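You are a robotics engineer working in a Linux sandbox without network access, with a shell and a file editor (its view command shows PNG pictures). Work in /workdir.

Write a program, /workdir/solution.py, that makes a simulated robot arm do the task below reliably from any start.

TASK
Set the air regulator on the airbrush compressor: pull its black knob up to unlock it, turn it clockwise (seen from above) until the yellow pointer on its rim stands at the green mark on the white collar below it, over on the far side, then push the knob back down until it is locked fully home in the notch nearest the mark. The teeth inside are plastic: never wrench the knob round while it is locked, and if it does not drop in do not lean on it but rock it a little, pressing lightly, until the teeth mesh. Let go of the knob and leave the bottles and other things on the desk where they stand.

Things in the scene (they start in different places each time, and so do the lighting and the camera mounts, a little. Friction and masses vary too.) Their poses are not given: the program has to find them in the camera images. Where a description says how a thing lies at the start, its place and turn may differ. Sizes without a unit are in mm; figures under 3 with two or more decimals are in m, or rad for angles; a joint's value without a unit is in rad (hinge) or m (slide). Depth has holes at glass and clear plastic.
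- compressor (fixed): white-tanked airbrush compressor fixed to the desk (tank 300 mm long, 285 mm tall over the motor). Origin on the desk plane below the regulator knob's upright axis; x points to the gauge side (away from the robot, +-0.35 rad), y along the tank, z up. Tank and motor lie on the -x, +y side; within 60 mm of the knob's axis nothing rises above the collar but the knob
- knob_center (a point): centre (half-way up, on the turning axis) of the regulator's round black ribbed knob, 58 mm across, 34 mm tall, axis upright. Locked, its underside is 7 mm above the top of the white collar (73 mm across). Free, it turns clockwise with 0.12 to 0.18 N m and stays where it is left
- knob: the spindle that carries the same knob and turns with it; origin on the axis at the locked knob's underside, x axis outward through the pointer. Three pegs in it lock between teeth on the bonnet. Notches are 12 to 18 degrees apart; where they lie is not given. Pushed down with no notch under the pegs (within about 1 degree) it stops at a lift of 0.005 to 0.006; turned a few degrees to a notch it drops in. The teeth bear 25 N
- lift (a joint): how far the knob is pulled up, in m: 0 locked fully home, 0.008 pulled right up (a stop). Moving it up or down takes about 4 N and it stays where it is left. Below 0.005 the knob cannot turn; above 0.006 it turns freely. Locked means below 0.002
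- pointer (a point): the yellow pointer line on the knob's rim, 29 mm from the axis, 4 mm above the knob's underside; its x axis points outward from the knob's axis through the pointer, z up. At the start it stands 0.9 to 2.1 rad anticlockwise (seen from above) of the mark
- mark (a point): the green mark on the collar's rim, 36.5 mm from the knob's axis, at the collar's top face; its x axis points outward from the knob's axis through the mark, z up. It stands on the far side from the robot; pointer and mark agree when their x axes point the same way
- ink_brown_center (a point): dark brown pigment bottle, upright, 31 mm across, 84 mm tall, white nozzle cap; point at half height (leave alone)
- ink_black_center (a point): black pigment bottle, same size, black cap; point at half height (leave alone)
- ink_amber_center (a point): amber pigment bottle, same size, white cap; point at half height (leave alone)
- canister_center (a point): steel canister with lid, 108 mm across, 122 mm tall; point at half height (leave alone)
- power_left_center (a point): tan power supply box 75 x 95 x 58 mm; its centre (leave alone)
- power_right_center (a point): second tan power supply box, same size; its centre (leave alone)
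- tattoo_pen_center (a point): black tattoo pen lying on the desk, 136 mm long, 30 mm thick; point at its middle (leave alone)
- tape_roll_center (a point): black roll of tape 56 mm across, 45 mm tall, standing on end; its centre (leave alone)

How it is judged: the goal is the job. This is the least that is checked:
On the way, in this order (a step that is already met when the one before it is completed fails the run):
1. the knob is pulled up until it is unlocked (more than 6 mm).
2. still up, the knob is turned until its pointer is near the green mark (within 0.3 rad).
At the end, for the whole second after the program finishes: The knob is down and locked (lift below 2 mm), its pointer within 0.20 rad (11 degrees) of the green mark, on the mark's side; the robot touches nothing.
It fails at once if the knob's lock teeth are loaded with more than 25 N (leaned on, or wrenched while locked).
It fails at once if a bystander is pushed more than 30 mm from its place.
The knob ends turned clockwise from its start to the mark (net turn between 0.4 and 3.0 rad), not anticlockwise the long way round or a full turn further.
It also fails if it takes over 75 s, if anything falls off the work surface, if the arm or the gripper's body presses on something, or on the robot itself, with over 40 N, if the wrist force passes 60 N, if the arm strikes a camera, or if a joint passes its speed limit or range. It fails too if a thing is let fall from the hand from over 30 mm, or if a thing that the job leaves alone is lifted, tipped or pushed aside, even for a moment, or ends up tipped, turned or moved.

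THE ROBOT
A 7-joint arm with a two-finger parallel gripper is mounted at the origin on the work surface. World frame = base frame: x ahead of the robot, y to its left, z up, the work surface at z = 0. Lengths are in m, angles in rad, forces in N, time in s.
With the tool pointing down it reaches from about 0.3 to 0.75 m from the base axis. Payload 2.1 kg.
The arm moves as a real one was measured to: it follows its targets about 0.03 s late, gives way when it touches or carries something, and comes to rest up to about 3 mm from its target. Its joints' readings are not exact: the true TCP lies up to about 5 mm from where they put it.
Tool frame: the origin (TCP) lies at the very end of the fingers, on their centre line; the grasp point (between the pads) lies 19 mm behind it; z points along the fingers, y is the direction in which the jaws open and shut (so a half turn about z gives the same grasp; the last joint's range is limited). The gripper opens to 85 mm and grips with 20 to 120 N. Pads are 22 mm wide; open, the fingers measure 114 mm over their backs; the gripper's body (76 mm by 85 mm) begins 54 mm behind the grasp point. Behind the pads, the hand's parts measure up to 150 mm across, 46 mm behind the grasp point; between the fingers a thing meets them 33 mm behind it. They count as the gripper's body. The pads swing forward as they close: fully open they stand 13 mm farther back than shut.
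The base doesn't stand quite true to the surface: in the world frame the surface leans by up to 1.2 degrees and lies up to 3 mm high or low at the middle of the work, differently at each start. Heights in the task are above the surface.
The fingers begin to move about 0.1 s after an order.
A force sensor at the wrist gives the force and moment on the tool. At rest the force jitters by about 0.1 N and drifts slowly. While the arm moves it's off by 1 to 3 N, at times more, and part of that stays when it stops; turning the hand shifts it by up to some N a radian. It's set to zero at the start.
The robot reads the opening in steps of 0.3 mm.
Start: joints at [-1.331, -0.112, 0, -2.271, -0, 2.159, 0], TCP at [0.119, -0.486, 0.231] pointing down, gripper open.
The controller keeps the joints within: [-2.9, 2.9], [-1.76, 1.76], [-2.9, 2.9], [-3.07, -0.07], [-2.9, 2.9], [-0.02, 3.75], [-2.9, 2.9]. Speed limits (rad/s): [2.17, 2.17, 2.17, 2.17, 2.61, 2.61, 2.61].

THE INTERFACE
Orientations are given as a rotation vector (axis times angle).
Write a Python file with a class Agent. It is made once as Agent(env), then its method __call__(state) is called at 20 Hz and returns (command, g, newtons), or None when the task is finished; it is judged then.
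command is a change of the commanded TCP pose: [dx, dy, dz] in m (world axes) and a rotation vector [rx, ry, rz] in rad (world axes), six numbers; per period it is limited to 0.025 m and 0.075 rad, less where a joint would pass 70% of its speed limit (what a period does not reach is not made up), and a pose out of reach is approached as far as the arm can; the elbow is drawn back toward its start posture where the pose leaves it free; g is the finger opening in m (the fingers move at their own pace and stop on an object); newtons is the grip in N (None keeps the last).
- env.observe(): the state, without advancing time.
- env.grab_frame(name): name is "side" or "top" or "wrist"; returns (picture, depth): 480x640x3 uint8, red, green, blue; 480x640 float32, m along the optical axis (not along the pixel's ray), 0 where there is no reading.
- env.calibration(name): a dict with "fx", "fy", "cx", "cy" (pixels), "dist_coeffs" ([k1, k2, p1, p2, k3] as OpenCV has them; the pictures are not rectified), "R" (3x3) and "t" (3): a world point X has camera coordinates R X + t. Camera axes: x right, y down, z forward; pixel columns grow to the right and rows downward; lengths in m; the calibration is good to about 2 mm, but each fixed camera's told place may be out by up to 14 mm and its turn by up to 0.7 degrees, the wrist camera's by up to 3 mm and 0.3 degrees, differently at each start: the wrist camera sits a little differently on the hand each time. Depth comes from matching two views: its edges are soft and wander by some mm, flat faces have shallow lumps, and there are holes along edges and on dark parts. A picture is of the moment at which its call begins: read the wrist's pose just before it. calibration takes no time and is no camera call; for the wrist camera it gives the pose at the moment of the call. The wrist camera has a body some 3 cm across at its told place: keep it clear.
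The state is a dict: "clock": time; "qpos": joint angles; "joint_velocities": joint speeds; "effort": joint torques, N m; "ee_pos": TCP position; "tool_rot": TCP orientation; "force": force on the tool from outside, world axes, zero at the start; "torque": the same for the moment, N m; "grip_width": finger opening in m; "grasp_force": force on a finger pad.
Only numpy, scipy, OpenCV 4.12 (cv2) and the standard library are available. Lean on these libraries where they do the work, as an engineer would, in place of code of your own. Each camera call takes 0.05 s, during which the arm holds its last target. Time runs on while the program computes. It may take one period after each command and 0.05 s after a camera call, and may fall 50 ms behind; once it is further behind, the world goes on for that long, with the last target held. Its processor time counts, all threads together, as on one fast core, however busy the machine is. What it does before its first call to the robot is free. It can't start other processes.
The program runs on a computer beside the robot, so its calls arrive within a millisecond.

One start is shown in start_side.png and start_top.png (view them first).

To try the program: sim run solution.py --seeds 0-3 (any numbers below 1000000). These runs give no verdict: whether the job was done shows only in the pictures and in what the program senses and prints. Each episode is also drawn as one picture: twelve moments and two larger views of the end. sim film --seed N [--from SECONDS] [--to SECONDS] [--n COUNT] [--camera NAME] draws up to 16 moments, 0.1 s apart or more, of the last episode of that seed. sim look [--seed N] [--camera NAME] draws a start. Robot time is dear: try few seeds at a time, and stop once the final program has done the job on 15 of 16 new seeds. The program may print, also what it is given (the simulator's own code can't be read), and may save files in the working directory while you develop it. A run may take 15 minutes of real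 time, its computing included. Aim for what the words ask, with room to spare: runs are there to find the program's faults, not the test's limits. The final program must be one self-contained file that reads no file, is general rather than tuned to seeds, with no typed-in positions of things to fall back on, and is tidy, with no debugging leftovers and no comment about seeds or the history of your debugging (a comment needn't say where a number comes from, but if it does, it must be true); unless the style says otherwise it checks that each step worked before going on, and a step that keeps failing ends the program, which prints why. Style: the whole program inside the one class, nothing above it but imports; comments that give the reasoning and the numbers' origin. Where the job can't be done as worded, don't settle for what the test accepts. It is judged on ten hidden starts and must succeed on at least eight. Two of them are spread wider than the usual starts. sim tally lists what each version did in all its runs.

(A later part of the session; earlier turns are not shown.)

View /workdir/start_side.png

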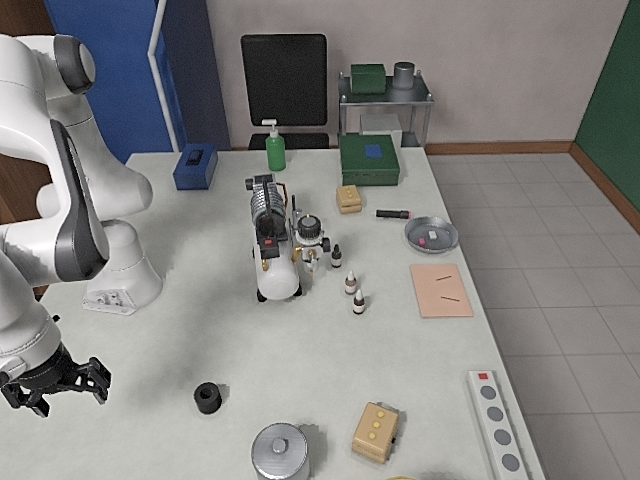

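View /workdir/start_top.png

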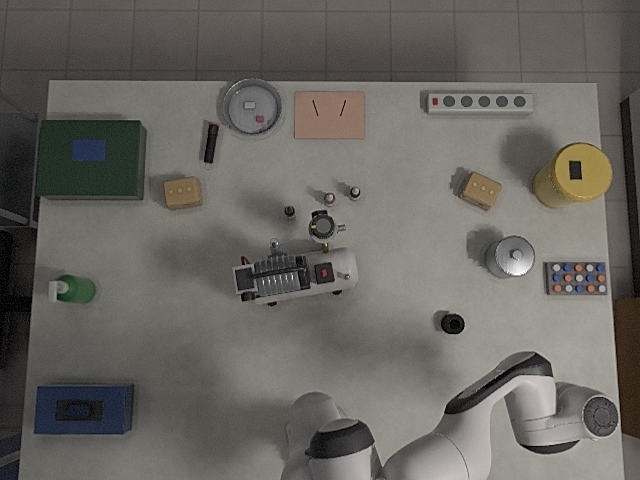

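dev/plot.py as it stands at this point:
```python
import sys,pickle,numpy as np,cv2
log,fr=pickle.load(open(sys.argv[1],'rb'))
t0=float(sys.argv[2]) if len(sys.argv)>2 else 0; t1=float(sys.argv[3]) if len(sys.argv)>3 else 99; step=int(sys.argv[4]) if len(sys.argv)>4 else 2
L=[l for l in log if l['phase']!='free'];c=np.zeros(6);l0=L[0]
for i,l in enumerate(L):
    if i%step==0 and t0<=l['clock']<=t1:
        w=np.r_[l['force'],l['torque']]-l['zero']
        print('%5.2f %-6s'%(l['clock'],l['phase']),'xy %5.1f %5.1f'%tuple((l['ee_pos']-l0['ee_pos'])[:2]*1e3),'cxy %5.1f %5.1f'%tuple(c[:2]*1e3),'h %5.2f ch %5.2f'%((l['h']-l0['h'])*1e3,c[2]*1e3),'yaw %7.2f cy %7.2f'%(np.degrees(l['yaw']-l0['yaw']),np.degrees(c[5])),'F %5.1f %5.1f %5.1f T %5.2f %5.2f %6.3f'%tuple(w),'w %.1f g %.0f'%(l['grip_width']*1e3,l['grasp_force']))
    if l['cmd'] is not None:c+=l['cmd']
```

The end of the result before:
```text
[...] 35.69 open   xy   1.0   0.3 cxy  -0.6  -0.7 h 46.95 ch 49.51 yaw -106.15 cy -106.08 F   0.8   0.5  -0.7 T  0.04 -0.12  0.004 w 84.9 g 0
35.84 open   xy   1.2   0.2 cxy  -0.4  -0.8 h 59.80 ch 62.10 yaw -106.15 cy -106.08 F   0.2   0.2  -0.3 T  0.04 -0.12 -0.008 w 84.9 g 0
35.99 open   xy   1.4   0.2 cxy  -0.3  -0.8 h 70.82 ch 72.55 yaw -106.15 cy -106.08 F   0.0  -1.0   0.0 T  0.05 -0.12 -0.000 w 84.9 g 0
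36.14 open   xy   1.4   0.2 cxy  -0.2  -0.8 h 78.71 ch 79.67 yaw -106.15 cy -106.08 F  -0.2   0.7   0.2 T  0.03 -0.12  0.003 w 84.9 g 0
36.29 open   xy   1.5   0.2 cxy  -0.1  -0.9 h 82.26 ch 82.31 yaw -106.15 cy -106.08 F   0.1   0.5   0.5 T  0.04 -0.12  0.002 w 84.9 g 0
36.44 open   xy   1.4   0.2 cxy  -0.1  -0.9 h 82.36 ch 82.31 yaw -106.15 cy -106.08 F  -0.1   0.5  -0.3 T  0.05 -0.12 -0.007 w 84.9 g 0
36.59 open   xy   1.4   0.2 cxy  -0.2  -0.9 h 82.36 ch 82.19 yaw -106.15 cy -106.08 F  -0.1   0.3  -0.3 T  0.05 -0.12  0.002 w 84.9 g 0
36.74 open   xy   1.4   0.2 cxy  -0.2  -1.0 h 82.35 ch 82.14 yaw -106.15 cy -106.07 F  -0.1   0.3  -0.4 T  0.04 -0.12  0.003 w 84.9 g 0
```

```bash
cd /workdir; cat > solution.py <<'E'
import cv2
import numpy as np
from scipy.ndimage import gaussian_filter1d
from scipy.optimize import least_squares
from scipy.spatial import cKDTree
from scipy.spatial.transform import Rotation


class Agent:
    """Unlocks the regulator's knob, turns its pointer to the green mark and locks it again.

    A fixed camera finds the knob roughly; the wrist camera measures its axis, pointer, mark and
    lift; pulling and pressing are done by force. The steps are generators that yield one command
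    per period. "Yaw" is the bearing of the wrist camera from the tool's axis. Yaws and bearings
    run anticlockwise about the desk's normal, which is the knob's axis.
    """

    class Failed(Exception):
        """A step did not work; the text says why."""

    # From the task's description.
    KNOB_RADIUS = 0.029
    COMPRESSOR_HEIGHT = 0.285
    OPEN = 0.085
    POINTER_TOLERANCE = 0.20

    # Measured with the wrist camera. The grey cap is the round inset on the knob's top.
    CAP_RADIUS = 0.018
    CAP_OVER_COLLAR = 0.042      # when locked
    CAP_OVER_POINTER = 0.0007    # the pointer's line also runs across the top, a little lower
    CAMERA_REACH = 0.076         # from the tool's axis to the wrist camera (its calibration)

    # The fingertips stay 10 mm or more above the collar, and the knob 20 mm short of the palm.
    GRIP_DEPTH = 0.032
    # Turning takes at most 0.18 N m / 58 mm = 3 N a pad and lifting 2 N a pad: ample, yet gentle.
    GRIP_FORCE = 30.0
    # 4 N slides the knob, which leaves 5 N for the stop or the teeth, a fifth of what they bear.
    SLIDE_FORCE = 9.0
    # Twice the most a free knob needs; more means that a peg is against a tooth.
    TORQUE_LIMIT = 0.36
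    # Yaw at the end of the turn, from the knob's bearing at the base. The camera is then nearly
    # on the far side, and joint 7, at about pi - 0.6, has 0.35 rad left for rocking.
    FAR_YAW = 0.6
    # Leaves time to let go and withdraw within the 75 s.
    DEADLINE = 68.0
    HAND_DOWN = Rotation.from_matrix(np.diag([-1.0, 1.0, -1.0]))

    def __init__(self, env):
        self.env = env
        self.rays = {name: self.pixel_rays(name) for name in ("top", "side", "wrist")}
        self.state = None
        self.opening = self.OPEN
        self.desk = Rotation.identity()   # turns the world's z into the desk's normal
        self.top = None                   # centre of the locked knob's cap
        self.mark = None                  # bearing of the green mark
        self.zero = np.zeros(6)           # the force sensor's reading with the hand free
        self.home = 0.0                   # height of the gripping hand at which the lift is nil
        self.script = self.job()

    def __call__(self, state):
        self.state = state
        return next(self.script, None)

    # ------------------------------------------------------------------ the job

    def job(self):
        try:
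            view = yield from self.survey()
        except self.Failed as why:
            print(f"Gave up: {why}.")
            return
        for _ in range(3):
            try:
                yield from self.set_knob(view)
            except self.Failed as why:
                print(f"Attempt failed: {why}.")
            yield from self.let_go()
            yield from self.move(self.over_knob(0.04), self.yaw(), speed=0.15)
            try:
                view = self.inspect(0.0)
            except self.Failed as why:
                print(f"Gave up: {why}.")
                return
            miss = self.wrap(view["pointer"] - self.mark)
            result = f"lift {view['lift'] * 1000:.1f} mm, pointer {np.degrees(miss):+.1f} degrees from the mark"
            # Both a little inside the task's limits, for the camera's error.
            if view["lift"] < 0.0012 and abs(miss) < self.POINTER_TOLERANCE - 0.015:
                print(f"Done: {result}.")
                return
            if self.state["clock"] > self.DEADLINE - 15:
                break
        print(f"Gave up: the knob is not set ({result}).")

    def survey(self):
        """Finds the knob's axis and the mark; returns a view that has the pointer."""
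        first = yield from self.find_knob()
        azimuth = np.arctan2(first["top"][1], first["top"][0])

        def view_from(bearing):
            yaw = azimuth + self.FAR_YAW
            camera = 0.07 * np.exp(1j * bearing) - self.CAMERA_REACH * np.exp(1j * yaw)
            yield from self.move(first["top"] + [camera.real, camera.imag, 0.055], yaw)
            return self.look(first["top"], rough=True)

        # The knob hides the mark unless the camera is out beyond it. The last view is from
        # straight outside the mark, where an error of height does not change its bearing.
        for bearing in (0.0, -0.8, 0.8):
            view = yield from view_from(bearing)
            if view and view["mark"] is not None:
                view = yield from view_from(view["mark"])
            if view and view["mark"] is not None:
                break
        else:
            raise self.Failed("the green mark was not seen")

        views = (first, view)
        self.desk = self.frame_of(self.without_mount_error(views, "slope"))
        self.top = np.r_[self.without_mount_error(views, "top"), view["top"][2]]
        self.mark = view["mark"]
        return view

    def find_knob(self):
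        """Visits the places a fixed camera suggests until the wrist camera sees the knob."""
        clear = self.COMPRESSOR_HEIGHT + 0.07
        yield from self.move(np.r_[self.state["ee_pos"][:2], clear], self.yaw())
        for camera in ("top", "side"):
            for guess in self.knob_candidates(camera):
                # 1.8 rad from the far view's yaw, so that the two reveal the camera's mount error.
                yaw = np.arctan2(guess[1], guess[0]) + self.FAR_YAW + 1.8
                yield from self.move(np.r_[guess[:2], max(clear, guess[2] + 0.1)], yaw)
                for _ in range(3):
                    view = self.look(guess, rough=True)
                    if view:
                        return view
        raise self.Failed("the knob was not found")

    def set_knob(self, view):
        turn = self.wrap(view["pointer"] - self.mark)
        yaw = np.arctan2(self.top[1], self.top[0]) + self.FAR_YAW + turn
        yield from self.move(self.over_knob(0.02), yaw)
        yield from self.move(self.over_knob(view["lift"] - self.GRIP_DEPTH), yaw, speed=0.08, guard=15.0)
        yield from self.grip(view["lift"])
        yield from self.unlock()
        yield from self.turn_to_mark()
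        # Turning the hand shifts the force sensor's zero. The knob stays where it is left, so
        # let go and take a new zero before the delicate part.
        lift = self.lift()
        yield from self.let_go()
        yield from self.grip(lift)
        yield from self.turn_to_mark()
        yield from self.lock()

    def grip(self, lift):
        """Zeroes the force sensor, closes on the knob and ties the hand's height to the lift."""
        readings = []
        for _ in range(5):
            yield self.order()
            readings.append(np.r_[self.state["force"], self.state["torque"]])
        self.zero = np.mean(readings, axis=0)
        self.opening = 0.04
        for _ in range(14):
            yield self.comply()
        width = self.state["grip_width"]
        if abs(width - 2 * self.KNOB_RADIUS) > 0.005 or self.state["grasp_force"] < 10:
            raise self.Failed(f"the fingers are not holding the knob (opening {width * 1000:.0f} mm)")
        self.home = self.height() - self.inspect(lift)["lift"]

    def unlock(self):
        yield from self.slide(-self.SLIDE_FORCE)
        yield from self.relax()
        lift = self.inspect(self.lift())["lift"]
        if lift < 0.007:
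            raise self.Failed(f"the knob came up only {lift * 1000:.1f} mm")
        self.home = self.height() - lift

    def turn_to_mark(self):
        """Turns the raised knob until the camera sees the pointer within half a degree of the mark."""
        for _ in range(4):
            turn = self.wrap(self.mark - self.inspect(self.lift())["pointer"])
            if abs(turn) < 0.009:
                return
            for part in self.ease(abs(turn) / 0.8 + 0.2):
                if self.lift() < 0.0062 or abs(self.twist()) > self.TORQUE_LIMIT:
                    raise self.Failed("the knob does not turn freely")
                yield self.comply(turn=turn * part)
            for _ in range(3):
                yield self.comply()
        raise self.Failed("the pointer does not follow the hand to the mark")

    def lock(self):
        """Presses lightly, and rocks the knob ever wider about the mark until it drops home.

        Notches are at least 12 degrees apart and catch from a degree or more away, so one met in
        the first swing of 4.5 degrees is the nearest. Each further swing, to alternate sides, goes
        only 0.75 degrees beyond the last, so the nearer of two notches is met first, save in a
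        near tie. Half the widest spacing is 9 degrees.
        """
        centre = self.yaw()
        yield from self.slide(self.SLIDE_FORCE)
        for swing, reach in enumerate(np.radians(np.arange(4.5, 10.6, 0.75))):
            side = 1 if swing % 2 else -1
            resting = self.lift()
            while self.lift() > 0.001 and side * (self.yaw() - centre) < reach:
                if self.state["clock"] > self.DEADLINE:
                    raise self.Failed("time ran out before the teeth meshed")
                if self.lift() < 0.004:
                    raise self.Failed(f"the knob sticks in its notch at {self.lift() * 1000:.1f} mm")
                # At 0.23 degrees a period a notch takes some 9 periods to pass: time enough to
                # notice the drop and stop before the pegs reach its far wall.
                yield self.comply(self.rise_for(self.SLIDE_FORCE), side * 0.004)
                blocked = side * self.twist() < -self.TORQUE_LIMIT
                if blocked or self.lift() < resting - 0.0005:
                    yield from self.slide(self.SLIDE_FORCE)
                    resting = self.lift()
                    if blocked:
                        break
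            if self.lift() <= 0.001:
                return
        raise self.Failed("no notch was found near the mark")

    def slide(self, force):
        """Presses (force > 0) or pulls the knob until it stops moving.

        The wrist gives way to twist, which lets the teeth's flanks steer the pegs into the notch.
        """
        heights = []
        for _ in range(100):
            yield self.comply(self.rise_for(force), self.untwist())
            heights.append(self.height())
            if len(heights) > 6 and np.ptp(heights[-6:]) < 0.00012 and abs(self.force()[2] - force) < 1.0:
                return
        raise self.Failed("the knob did not come to a stop")

    def relax(self):
        """Takes the load off the arm, which would otherwise spring when the fingers open."""
        for _ in range(25):
            if abs(self.force()[2]) < 1.5 and abs(self.twist()) < 0.05:
                return
            yield self.comply(self.rise_for(0.0), self.untwist())

    def let_go(self):
        if self.opening < self.OPEN:
            yield from self.relax()
            self.opening = self.OPEN
            yield from self.wait(10)

    # ------------------------------------------------------------------ motion and touch

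    @staticmethod
    def wrap(angle):
        return (angle + np.pi) % (2 * np.pi) - np.pi

    @staticmethod
    def ease(seconds):
        """Each period's share of a move that starts and ends at rest."""
        u = np.linspace(0, 1, int(20 * seconds) + 2)
        return np.diff(u * u * (3 - 2 * u))

    def over_knob(self, height):
        return self.top + self.desk.apply([0, 0, height])

    def yaw(self):
        """The camera is on the tool's -x side. The cut lies at -pi/2, which the job never nears."""
        x, y, _ = (self.desk.inv() * Rotation.from_rotvec(self.state["tool_rot"])).apply([-1, 0, 0])
        return self.wrap(np.arctan2(y, x) - np.pi / 2) + np.pi / 2

    def height(self):
        return self.desk.inv().apply(self.state["ee_pos"])[2]

    def lift(self):
        """The gripped knob's lift, from the hand's height."""
        return self.height() - self.home

    def force(self):
        return self.desk.inv().apply(self.state["force"] - self.zero[:3])

    def twist(self):
        return self.desk.inv().apply(self.state["torque"] - self.zero[3:])[2]

    def rise_for(self, force):
        """The arm was measured to yield 1 mm to 2 N; this removes 30 % of the error a period."""
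        return np.clip((self.force()[2] - force) * 0.00015, -0.0005, 0.0005)

    def untwist(self):
        """The wrist was measured at roughly 40 N m/rad; this removes 30 % of the twist a period."""
        return np.clip(self.twist() * 0.008, -0.004, 0.004)

    def order(self, shift=(0, 0, 0), turn=(0, 0, 0)):
        return np.r_[shift, turn], self.opening, self.GRIP_FORCE

    def comply(self, rise=0.0, turn=0.0):
        """A step along and about the knob's axis; side forces slowly centre the hand on it."""
        give = np.clip(self.force()[:2] * 0.00003, -0.0005, 0.0005)
        return self.order(self.desk.apply([*give, rise]), self.desk.apply([0, 0, turn]))

    def wait(self, periods):
        for _ in range(periods):
            yield self.order()

    def move(self, position, yaw, speed=0.35, guard=np.inf):
        """Takes the free hand straight to a pose square to the desk, correcting what is left over.

        It fails if the force changes by more than guard on the way.
        """
        free = np.array(self.state["force"])
        goal = self.desk * Rotation.from_euler("z", yaw) * self.HAND_DOWN
        for attempt in range(3):
            shift = position - self.state["ee_pos"]
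            spin = self.desk.apply([0, 0, yaw - self.yaw()])
            if attempt and np.linalg.norm(shift) < 0.0007 and np.linalg.norm(spin) < 0.01:
                return
            hand = Rotation.from_rotvec(self.state["tool_rot"])
            lean = (Rotation.from_rotvec(-spin) * goal * hand.inv()).as_rotvec()
            # An eased move peaks at 1.5 times its mean speed.
            parts = self.ease(0.15 + 1.5 * max(np.linalg.norm(shift) / speed, np.linalg.norm(spin) / 1.3))
            for done, part in zip(np.cumsum(parts), parts):
                yield self.order(shift * part, (spin + Rotation.from_rotvec(spin * done).apply(lean)) * part)
                if np.linalg.norm(self.state["force"] - free) > guard:
                    raise self.Failed("the hand met something on its way to the knob")
            yield from self.wait(4)
        if np.isfinite(guard) and np.linalg.norm(position - self.state["ee_pos"]) > 0.004:
            raise self.Failed("the hand did not reach the knob")

    # ------------------------------------------------------------------ vision

    @staticmethod
    def intrinsics(cal):
        matrix = np.array([[cal["fx"], 0, cal["cx"]], [0, cal["fy"], cal["cy"]], [0, 0, 1]])
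        return matrix, np.asarray(cal["dist_coeffs"], float)

    def pixel_rays(self, camera):
        pixels = np.dstack(np.meshgrid(np.arange(640.0), np.arange(480.0))).reshape(-1, 1, 2)
        flat = cv2.undistortPoints(pixels, *self.intrinsics(self.env.calibration(camera)))
        return np.dstack([flat.reshape(480, 640, 2), np.ones((480, 640))])

    def shoot(self, camera, stride):
        """Returns the calibration, the picture and the depth readings as world points."""
        cal = self.env.calibration(camera)
        picture, depth = self.env.grab_frame(camera)
        depth, rays = depth[::stride, ::stride], self.rays[camera][::stride, ::stride]
        seen = depth > 0
        return cal, picture, (rays[seen] * depth[seen, None] - cal["t"]) @ cal["R"]

    def knob_candidates(self, camera):
        """Up to two places, best first, with a flat top of the knob's size and a free moat round it."""
        points = self.shoot(camera, 1)[2]
        reach = np.hypot(points[:, 0], points[:, 1])
        points = points[(points[:, 2] > 0.12) & (points[:, 0] > 0.15) & (reach < 0.9)]
        # One point per 4 mm cube, so that counts are areas: the knob's top is about 165 of them.
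        points = points[np.unique(np.round(points / 0.004).astype(int), axis=0, return_index=True)[1]]
        trials = points[np.abs(points[:, 2] - self.COMPRESSOR_HEIGHT + 0.04) < 0.075][::3]
        scores = np.zeros(len(trials))
        for i, near in enumerate(cKDTree(points[:, :2]).query_ball_point(trials[:, :2], 0.06)):
            offset = points[near] - trials[i]
            radius = np.hypot(offset[:, 0], offset[:, 1])
            on_top = (radius < self.KNOB_RADIUS) & (np.abs(offset[:, 2]) < 0.012)
            in_moat = (radius > 0.038) & (offset[:, 2] > -0.02)
            scores[i] = on_top.sum() - 3 * in_moat.sum()
        found = []
        while len(found) < 2 and scores.max(initial=0) > 40:
            found.append(trials[scores.argmax()])
            scores[np.linalg.norm(trials - found[-1], axis=1) < 0.06] = 0
        return found

    def inspect(self, lift):
        """A wrist view of the knob, whose axis is known and whose lift is known roughly."""
        for _ in range(4):
            view = self.look(self.over_knob(lift))
            if view:
                return view
        raise self.Failed("the wrist camera cannot make out the knob")

    def look(self, guess, rough=False):
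        """Measures the knob in one wrist picture; None if its cap, collar or pointer is not seen.

        A rough guess may be 30 mm out; the desk's lean is then taken from this picture too.
        """
        cal, picture, points = self.shoot("wrist", 3)
        top, frame, slope = guess, self.desk, None
        if rough:
            near = points[(np.linalg.norm(points[:, :2] - top[:2], axis=1) < 0.06)
                          & (np.abs(points[:, 2] - top[2]) < 0.035)]
            if len(near) < 100:
                return None
            level = np.percentile(near[:, 2], 70, method="nearest")
            top = near[np.abs(near[:, 2] - level) < 0.003].mean(axis=0)
            slope = self.desk_slope(points)
            frame = self.frame_of(slope)

        # Heights come from depth. Its edges are soft, so the centre comes from the picture.
        local = frame.inv().apply(points - top)
        on_cap = (np.hypot(local[:, 0], local[:, 1]) < 0.015) & (np.abs(local[:, 2]) < 0.015)
        if on_cap.sum() < 20:
            return None
        shot = (cal, picture, frame)
        top = self.cap_centre(shot, top + frame.apply([0, 0, np.median(local[on_cap, 2])]))
        if top is None:
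            return None

        local = frame.inv().apply(points - top)
        lifts = -local[:, 2] - self.CAP_OVER_COLLAR
        on_collar = (np.abs(np.hypot(local[:, 0], local[:, 1]) - 0.033) < 0.0025) & (np.abs(lifts - 0.004) < 0.01)
        pointer = self.bearing(shot, top - frame.apply([0, 0, self.CAP_OVER_POINTER]), 0.020, 0.025, "yellow")
        if on_collar.sum() < 10 or pointer is None:
            return None
        lift = np.median(lifts[on_collar])
        mark = self.bearing(shot, top - frame.apply([0, 0, self.CAP_OVER_COLLAR + lift]), 0.032, 0.036, "green")
        return {"top": top, "lift": lift, "pointer": pointer, "mark": mark, "slope": slope, "yaw": self.yaw()}

    def unwrap(self, shot, centre, radii, count):
        """Samples the picture along spokes of a level disc: their bearings, points and colours."""
        cal, picture, frame = shot
        angles = np.arange(count) * 2 * np.pi / count
        spokes = frame.apply(np.c_[np.cos(angles), np.sin(angles), np.zeros(count)])
        world = centre + spokes[:, None] * radii[:, None]
        pixels = cv2.projectPoints(world.reshape(-1, 3), cv2.Rodrigues(np.asarray(cal["R"]))[0],
                                   np.asarray(cal["t"]), *self.intrinsics(cal))[0]
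        pixels = pixels.reshape(count, len(radii), 2).astype(np.float32)
        return angles, world, cv2.remap(picture, pixels, None, cv2.INTER_LINEAR)

    def cap_centre(self, shot, centre):
        """Fits a circle to the step from the grey cap to the black rim; None if there is none."""
        frame = shot[2]
        radii = self.CAP_RADIUS + np.arange(-0.006, 0.006, 0.0002)
        for _ in range(2):
            angles, world, polar = self.unwrap(shot, centre, radii, 90)
            fall = gaussian_filter1d(np.log(polar.mean(axis=2) + 10), 1.5, axis=1, order=1)
            edge = frame.inv().apply(world[np.arange(len(angles)), fall.argmin(axis=1)] - centre)[:, :2]
            fit = least_squares(lambda c: np.linalg.norm(edge - c[:2], axis=1) - c[2],
                                [0, 0, self.CAP_RADIUS], loss="cauchy", f_scale=0.0003, x_scale=0.001)
            centre = centre + frame.apply([*fit.x[:2], 0])
        if abs(fit.x[2] - self.CAP_RADIUS) > 0.002 or np.mean(np.abs(fit.fun) < 0.0006) < 0.5:
            return None
        return centre

    def bearing(self, shot, centre, inner, outer, colour):
        """Bearing of the green or yellow patch on a ring; None if there is none.

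        Colour is taken relative to brightness and to the rest of the ring, so that shadows and
        tinted light do not matter. The patches were seen to score over 0.2, a bare ring about 0.01.
        """
        angles, _, polar = self.unwrap(shot, centre, np.linspace(inner, outer, 10), 720)
        red, green, blue = polar.mean(axis=1).T
        excess = green - np.maximum(red, blue) if colour == "green" else np.minimum(red, green) - blue
        score = gaussian_filter1d(excess / (green + 20), 3, mode="wrap")
        score -= np.median(score)
        if score.max() < 0.07:
            return None
        near = np.abs(self.wrap(angles - angles[score.argmax()])) < 0.3
        weights = np.clip(score / score.max() - 0.3, 0, 0.4) * near
        return np.angle(weights @ np.exp(1j * angles))

    @staticmethod
    def desk_slope(points):
        """dz/dx and dz/dy of the desk, fitted to the points in ever narrower bands about it."""
        design = np.c_[points[:, :2], np.ones(len(points))]
        plane = np.zeros(3)
        for band in (0.025, 0.008, 0.004):
            on = np.abs(design @ plane - points[:, 2]) < band
            plane = np.linalg.lstsq(design[on], points[on, 2], rcond=None)[0]
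        return plane[:2]

    @staticmethod
    def frame_of(slope):
        return Rotation.from_rotvec([slope[1], -slope[0], 0])

    @staticmethod
    def without_mount_error(views, key):
        """The camera's mount error turns with the hand: reading = truth + error * exp(i yaw)."""
        design = [[1, np.exp(1j * view["yaw"])] for view in views]
        truth = np.linalg.solve(design, [complex(*view[key][:2]) for view in views])[0]
        return np.array([truth.real, truth.imag])
E
cat > dev/wrap.txt <<'E'

import pickle, os, sys
_A=Agent
class Agent(_A):
    phase='free'
    def __init__(s,env):
        s.log=[];s.frames=[];s.sc=[]
        g=env.grab_frame
        class E:
            observe=staticmethod(env.observe);calibration=staticmethod(env.calibration)
            @staticmethod
            def grab_frame(n):
                c=env.calibration(n);r=g(n);s.frames.append((n,s.state['clock'],c,r[0],r[1]));return r
        super().__init__(E)
    def look(s,*a,**k):
        v=super().look(*a,**k)
        print('%.1f'%s.state['clock'],s.phase,None if v is None else {k:(None if x is None else np.round(x,4).tolist()) for k,x in v.items()})
        return v
    def __call__(s,st):
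        r=super().__call__(st)
        g=s.script;names=[]
        while g is not None and getattr(g,'gi_frame',None) is not None: names.append(g.gi_code.co_name);g=g.gi_yieldfrom
        s.phase='free' if 'move' in names or not names else '/'.join(n[:4] for n in names if n not in('job','set_knob'))
        s.log.append(dict(st,cmd=None if r is None else r[0],phase=s.phase,zero=s.zero,yaw=s.yaw(),h=s.height(),lift=s.lift()))
        if r is None:
            n='data/run_%d_%d.pkl'%(s.log[-1]['ee_pos'][0]*1000,s.log[-1]['ee_pos'][1]*1000)
            L=[l for l in s.log if l['phase']!='free']
            if L: print('maxT %.3f maxF %.1f q7 %.2f'%(max(abs(l['torque'][2]-l['zero'][5]) for l in L if l['grasp_force']>5),max(np.linalg.norm(l['force']-l['zero'][:3]) for l in L if l['grasp_force']>5),max(l['qpos'][6] for l in s.log)))
            pickle.dump((s.log,s.frames),open(n,'wb'));print(n)
        return r
E
sed -i "s/%-6s'%(l\['clock'\],l\['phase'\])/%-9s'%(l['clock'],l['phase'])/; s/'w %.1f g %.0f'%(l\['grip_width'\]\*1e3,l\['grasp_force'\])/'w %.1f L %.2f'%(l['grip_width']*1e3,l['lift']*1e3)/" dev/plot.py
cat solution.py dev/wrap.txt > dev/t.py; sim run dev/t.py --seeds 0-2
```

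```text
seed 0: ran (37.74 s, 0.14 s of it while the program computed)
  peaks (forces smoothed over 0.04 s; joint_speed as a share of its limit): {'wrist_N': 9.34, 'joint_speed': 0.45}
  printed:
    4.3 free {'top': [0.5627, -0.1091, 0.2443], 'lift': 0.0002, 'pointer': 1.156, 'mark': None, 'slope': [-0.0063, 0.0129], 'yaw': 2.2034}
    7.2 free {'top': [0.5581, -0.1117, 0.2446], 'lift': 0.0, 'pointer': 1.1613, 'mark': -0.0673, 'slope': [-0.0073, 0.0198], 'yaw': 0.4087}
    7.7 free {'top': [0.558, -0.1117, 0.2446], 'lift': -0.0001, 'pointer': 1.1618, 'mark': -0.0653, 'slope': [-0.0073, 0.0197], 'yaw': 0.4075}
    11.8 grip {'top': [0.5627, -0.1114, 0.2447], 'lift': 0.0002, 'pointer': 1.1545, 'mark': None, 'slope': None, 'yaw': 1.6358}
    13.9 unlo/rela {'top': [0.5628, -0.1115, 0.2526], 'lift': 0.008, 'pointer': 1.1548, 'mark': 0.0037, 'slope': None, 'yaw': 1.6362}
    13.9 unlo/rela {'top': [0.5628, -0.1114, 0.2527], 'lift': 0.0081, 'pointer': 1.1554, 'mark': 0.0001, 'slope': None, 'yaw': 1.6362}
    15.9 turn {'top': [0.5586, -0.1127, 0.2526], 'lift': 0.0081, 'pointer': -0.0627, 'mark': -0.0658, 'slope': None, 'yaw': 0.419}
    17.8 grip {'top': [0.5585, -0.1127, 0.2522], 'lift': 0.0077, 'pointer': -0.0636, 'mark': -0.0655, 'slope': None, 'yaw': 0.4228}
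    17.8 grip {'top': [0.5585, -0.1127, 0.2523], 'lift': 0.0077, 'pointer': -0.0633, 'mark': -0.0661, 'slope': None, 'yaw': 0.4228}
    Attempt failed: the knob sticks in its notch at 2.4 mm.
    22.4 free {'top': [0.5579, -0.1119, 0.2471], 'lift': 0.0028, 'pointer': -0.1189, 'mark': -0.066, 'slope': None, 'yaw': 0.3629}
    25.9 grip {'top': [0.5583, -0.1125, 0.2469], 'lift': 0.0024, 'pointer': -0.1225, 'mark': -0.066, 'slope': None, 'yaw': 0.3538}
    28.0 unlo/rela {'top': [0.5584, -0.1127, 0.2526], 'lift': 0.0079, 'pointer': -0.1209, 'mark': -0.0634, 'slope': None, 'yaw': 0.3566}
    28.0 unlo/rela {'top': [0.5584, -0.1126, 0.2526], 'lift': 0.0081, 'pointer': -0.122, 'mark': -0.0644, 'slope': None, 'yaw': 0.3566}
    28.5 turn {'top': [0.5586, -0.1127, 0.2526], 'lift': 0.0081, 'pointer': -0.0667, 'mark': -0.0645, 'slope': None, 'yaw': 0.4129}
    30.3 grip {'top': [0.5585, -0.1127, 0.2522], 'lift': 0.0077, 'pointer': -0.0677, 'mark': -0.0649, 'slope': None, 'yaw': 0.4117}
    30.3 grip {'top': [0.5586, -0.1127, 0.2522], 'lift': 0.0077, 'pointer': -0.0679, 'mark': -0.0647, 'slope': None, 'yaw': 0.4117}
    36.4 free {'top': [0.5578, -0.1118, 0.2445], 'lift': 0.0001, 'pointer': -0.1284, 'mark': -0.0661, 'slope': None, 'yaw': 0.3455}
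    Done: lift 0.1 mm, pointer -3.6 degrees from the mark.
    maxT 0.277 maxF 11.3 q7 2.59
    data/run_559_-109.pkl
seed 1: ran (25.16 s, 0.16 s of it while the program computed)
  peaks (forces smoothed over 0.04 s; joint_speed as a share of its limit): {'wrist_N': 8.93, 'joint_speed': 0.44}
  printed:
    4.8 free {'top': [0.5482, 0.0239, 0.2428], 'lift': 0.0001, 'pointer': 1.8068, 'mark': None, 'slope': [-0.0205, -0.0002], 'yaw': 2.4849}
    7.7 free {'top': [0.5456, 0.0244, 0.2431], 'lift': 0.0, 'pointer': 1.8151, 'mark': 0.2092, 'slope': [-0.0238, 0.0029], 'yaw': 0.6433}
    8.2 free {'top': [0.5455, 0.0245, 0.243], 'lift': -0.0002, 'pointer': 1.8169, 'mark': 0.2057, 'slope': [-0.0238, 0.0028], 'yaw': 0.6403}
    13.2 grip {'top': [0.5487, 0.0234, 0.2428], 'lift': -0.0, 'pointer': 1.8086, 'mark': None, 'slope': None, 'yaw': 2.2579}
    15.3 unlo/rela {'top': [0.5488, 0.0234, 0.2507], 'lift': 0.0078, 'pointer': 1.8082, 'mark': None, 'slope': None, 'yaw': 2.2578}
    15.3 unlo/rela {'top': [0.5488, 0.0234, 0.2507], 'lift': 0.0078, 'pointer': 1.8083, 'mark': None, 'slope': None, 'yaw': 2.2578}
    17.8 turn {'top': [0.546, 0.024, 0.2507], 'lift': 0.0078, 'pointer': 0.2089, 'mark': 0.2008, 'slope': None, 'yaw': 0.6566}
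    19.7 grip {'top': [0.5461, 0.024, 0.2503], 'lift': 0.0073, 'pointer': 0.2109, 'mark': 0.2029, 'slope': None, 'yaw': 0.6601}
    19.7 grip {'top': [0.546, 0.024, 0.2503], 'lift': 0.0073, 'pointer': 0.2104, 'mark': 0.203, 'slope': None, 'yaw': 0.6601}
    23.8 free {'top': [0.5454, 0.0243, 0.243], 'lift': -0.0, 'pointer': 0.2162, 'mark': 0.203, 'slope': None, 'yaw': 0.6668}
    Done: lift -0.0 mm, pointer +0.6 degrees from the mark.
    maxT 0.158 maxF 9.2 q7 2.53
    data/run_547_25.pkl
seed 2: ran (28.77 s, 0.17 s of it while the program computed)
  peaks (forces smoothed over 0.04 s; joint_speed as a share of its limit): {'wrist_N': 8.81, 'joint_speed': 0.45}
  printed:
    4.4 free {'top': [0.5408, -0.1035, 0.2393], 'lift': 0.0002, 'pointer': 1.2069, 'mark': None, 'slope': [0.0023, 0.02], 'yaw': 2.2091}
    7.3 free {'top': [0.5352, -0.106, 0.2395], 'lift': -0.0001, 'pointer': 1.2191, 'mark': -0.8262, 'slope': [-0.0, 0.0164], 'yaw': 0.4106}
    8.7 free {'top': [0.5358, -0.106, 0.2396], 'lift': 0.0, 'pointer': 1.2241, 'mark': -0.8241, 'slope': [0.0004, 0.0165], 'yaw': 0.4115}
    14.2 grip {'top': [0.5414, -0.1036, 0.2399], 'lift': 0.0003, 'pointer': 1.2011, 'mark': None, 'slope': None, 'yaw': 2.4594}
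    16.3 unlo/rela {'top': [0.5414, -0.1037, 0.2478], 'lift': 0.008, 'pointer': 1.2019, 'mark': None, 'slope': None, 'yaw': 2.4594}
    16.3 unlo/rela {'top': [0.5414, -0.1037, 0.2478], 'lift': 0.008, 'pointer': 1.2016, 'mark': None, 'slope': None, 'yaw': 2.4594}
    19.3 turn {'top': [0.5352, -0.1065, 0.2477], 'lift': 0.008, 'pointer': -0.8183, 'mark': -0.8329, 'slope': None, 'yaw': 0.4361}
    21.2 grip {'top': [0.5352, -0.1066, 0.2472], 'lift': 0.0075, 'pointer': -0.8189, 'mark': -0.8338, 'slope': None, 'yaw': 0.4407}
    21.2 grip {'top': [0.5352, -0.1066, 0.2471], 'lift': 0.0074, 'pointer': -0.8184, 'mark': -0.8327, 'slope': None, 'yaw': 0.4407}
    27.4 free {'top': [0.535, -0.1061, 0.2396], 'lift': 0.0001, 'pointer': -0.8641, 'mark': -0.8333, 'slope': None, 'yaw': 0.3914}
    Done: lift 0.1 mm, pointer -2.3 degrees from the mark.
    maxT 0.269 maxF 9.7 q7 2.54
    data/run_536_-103.pkl
seed 0 drawn, picture: /workdir/pics/film_9_0.png
seed 1 drawn, picture: /workdir/pics/film_9_1.png
seed 2 drawn, picture: /workdir/pics/film_9_2.png
3 run
```

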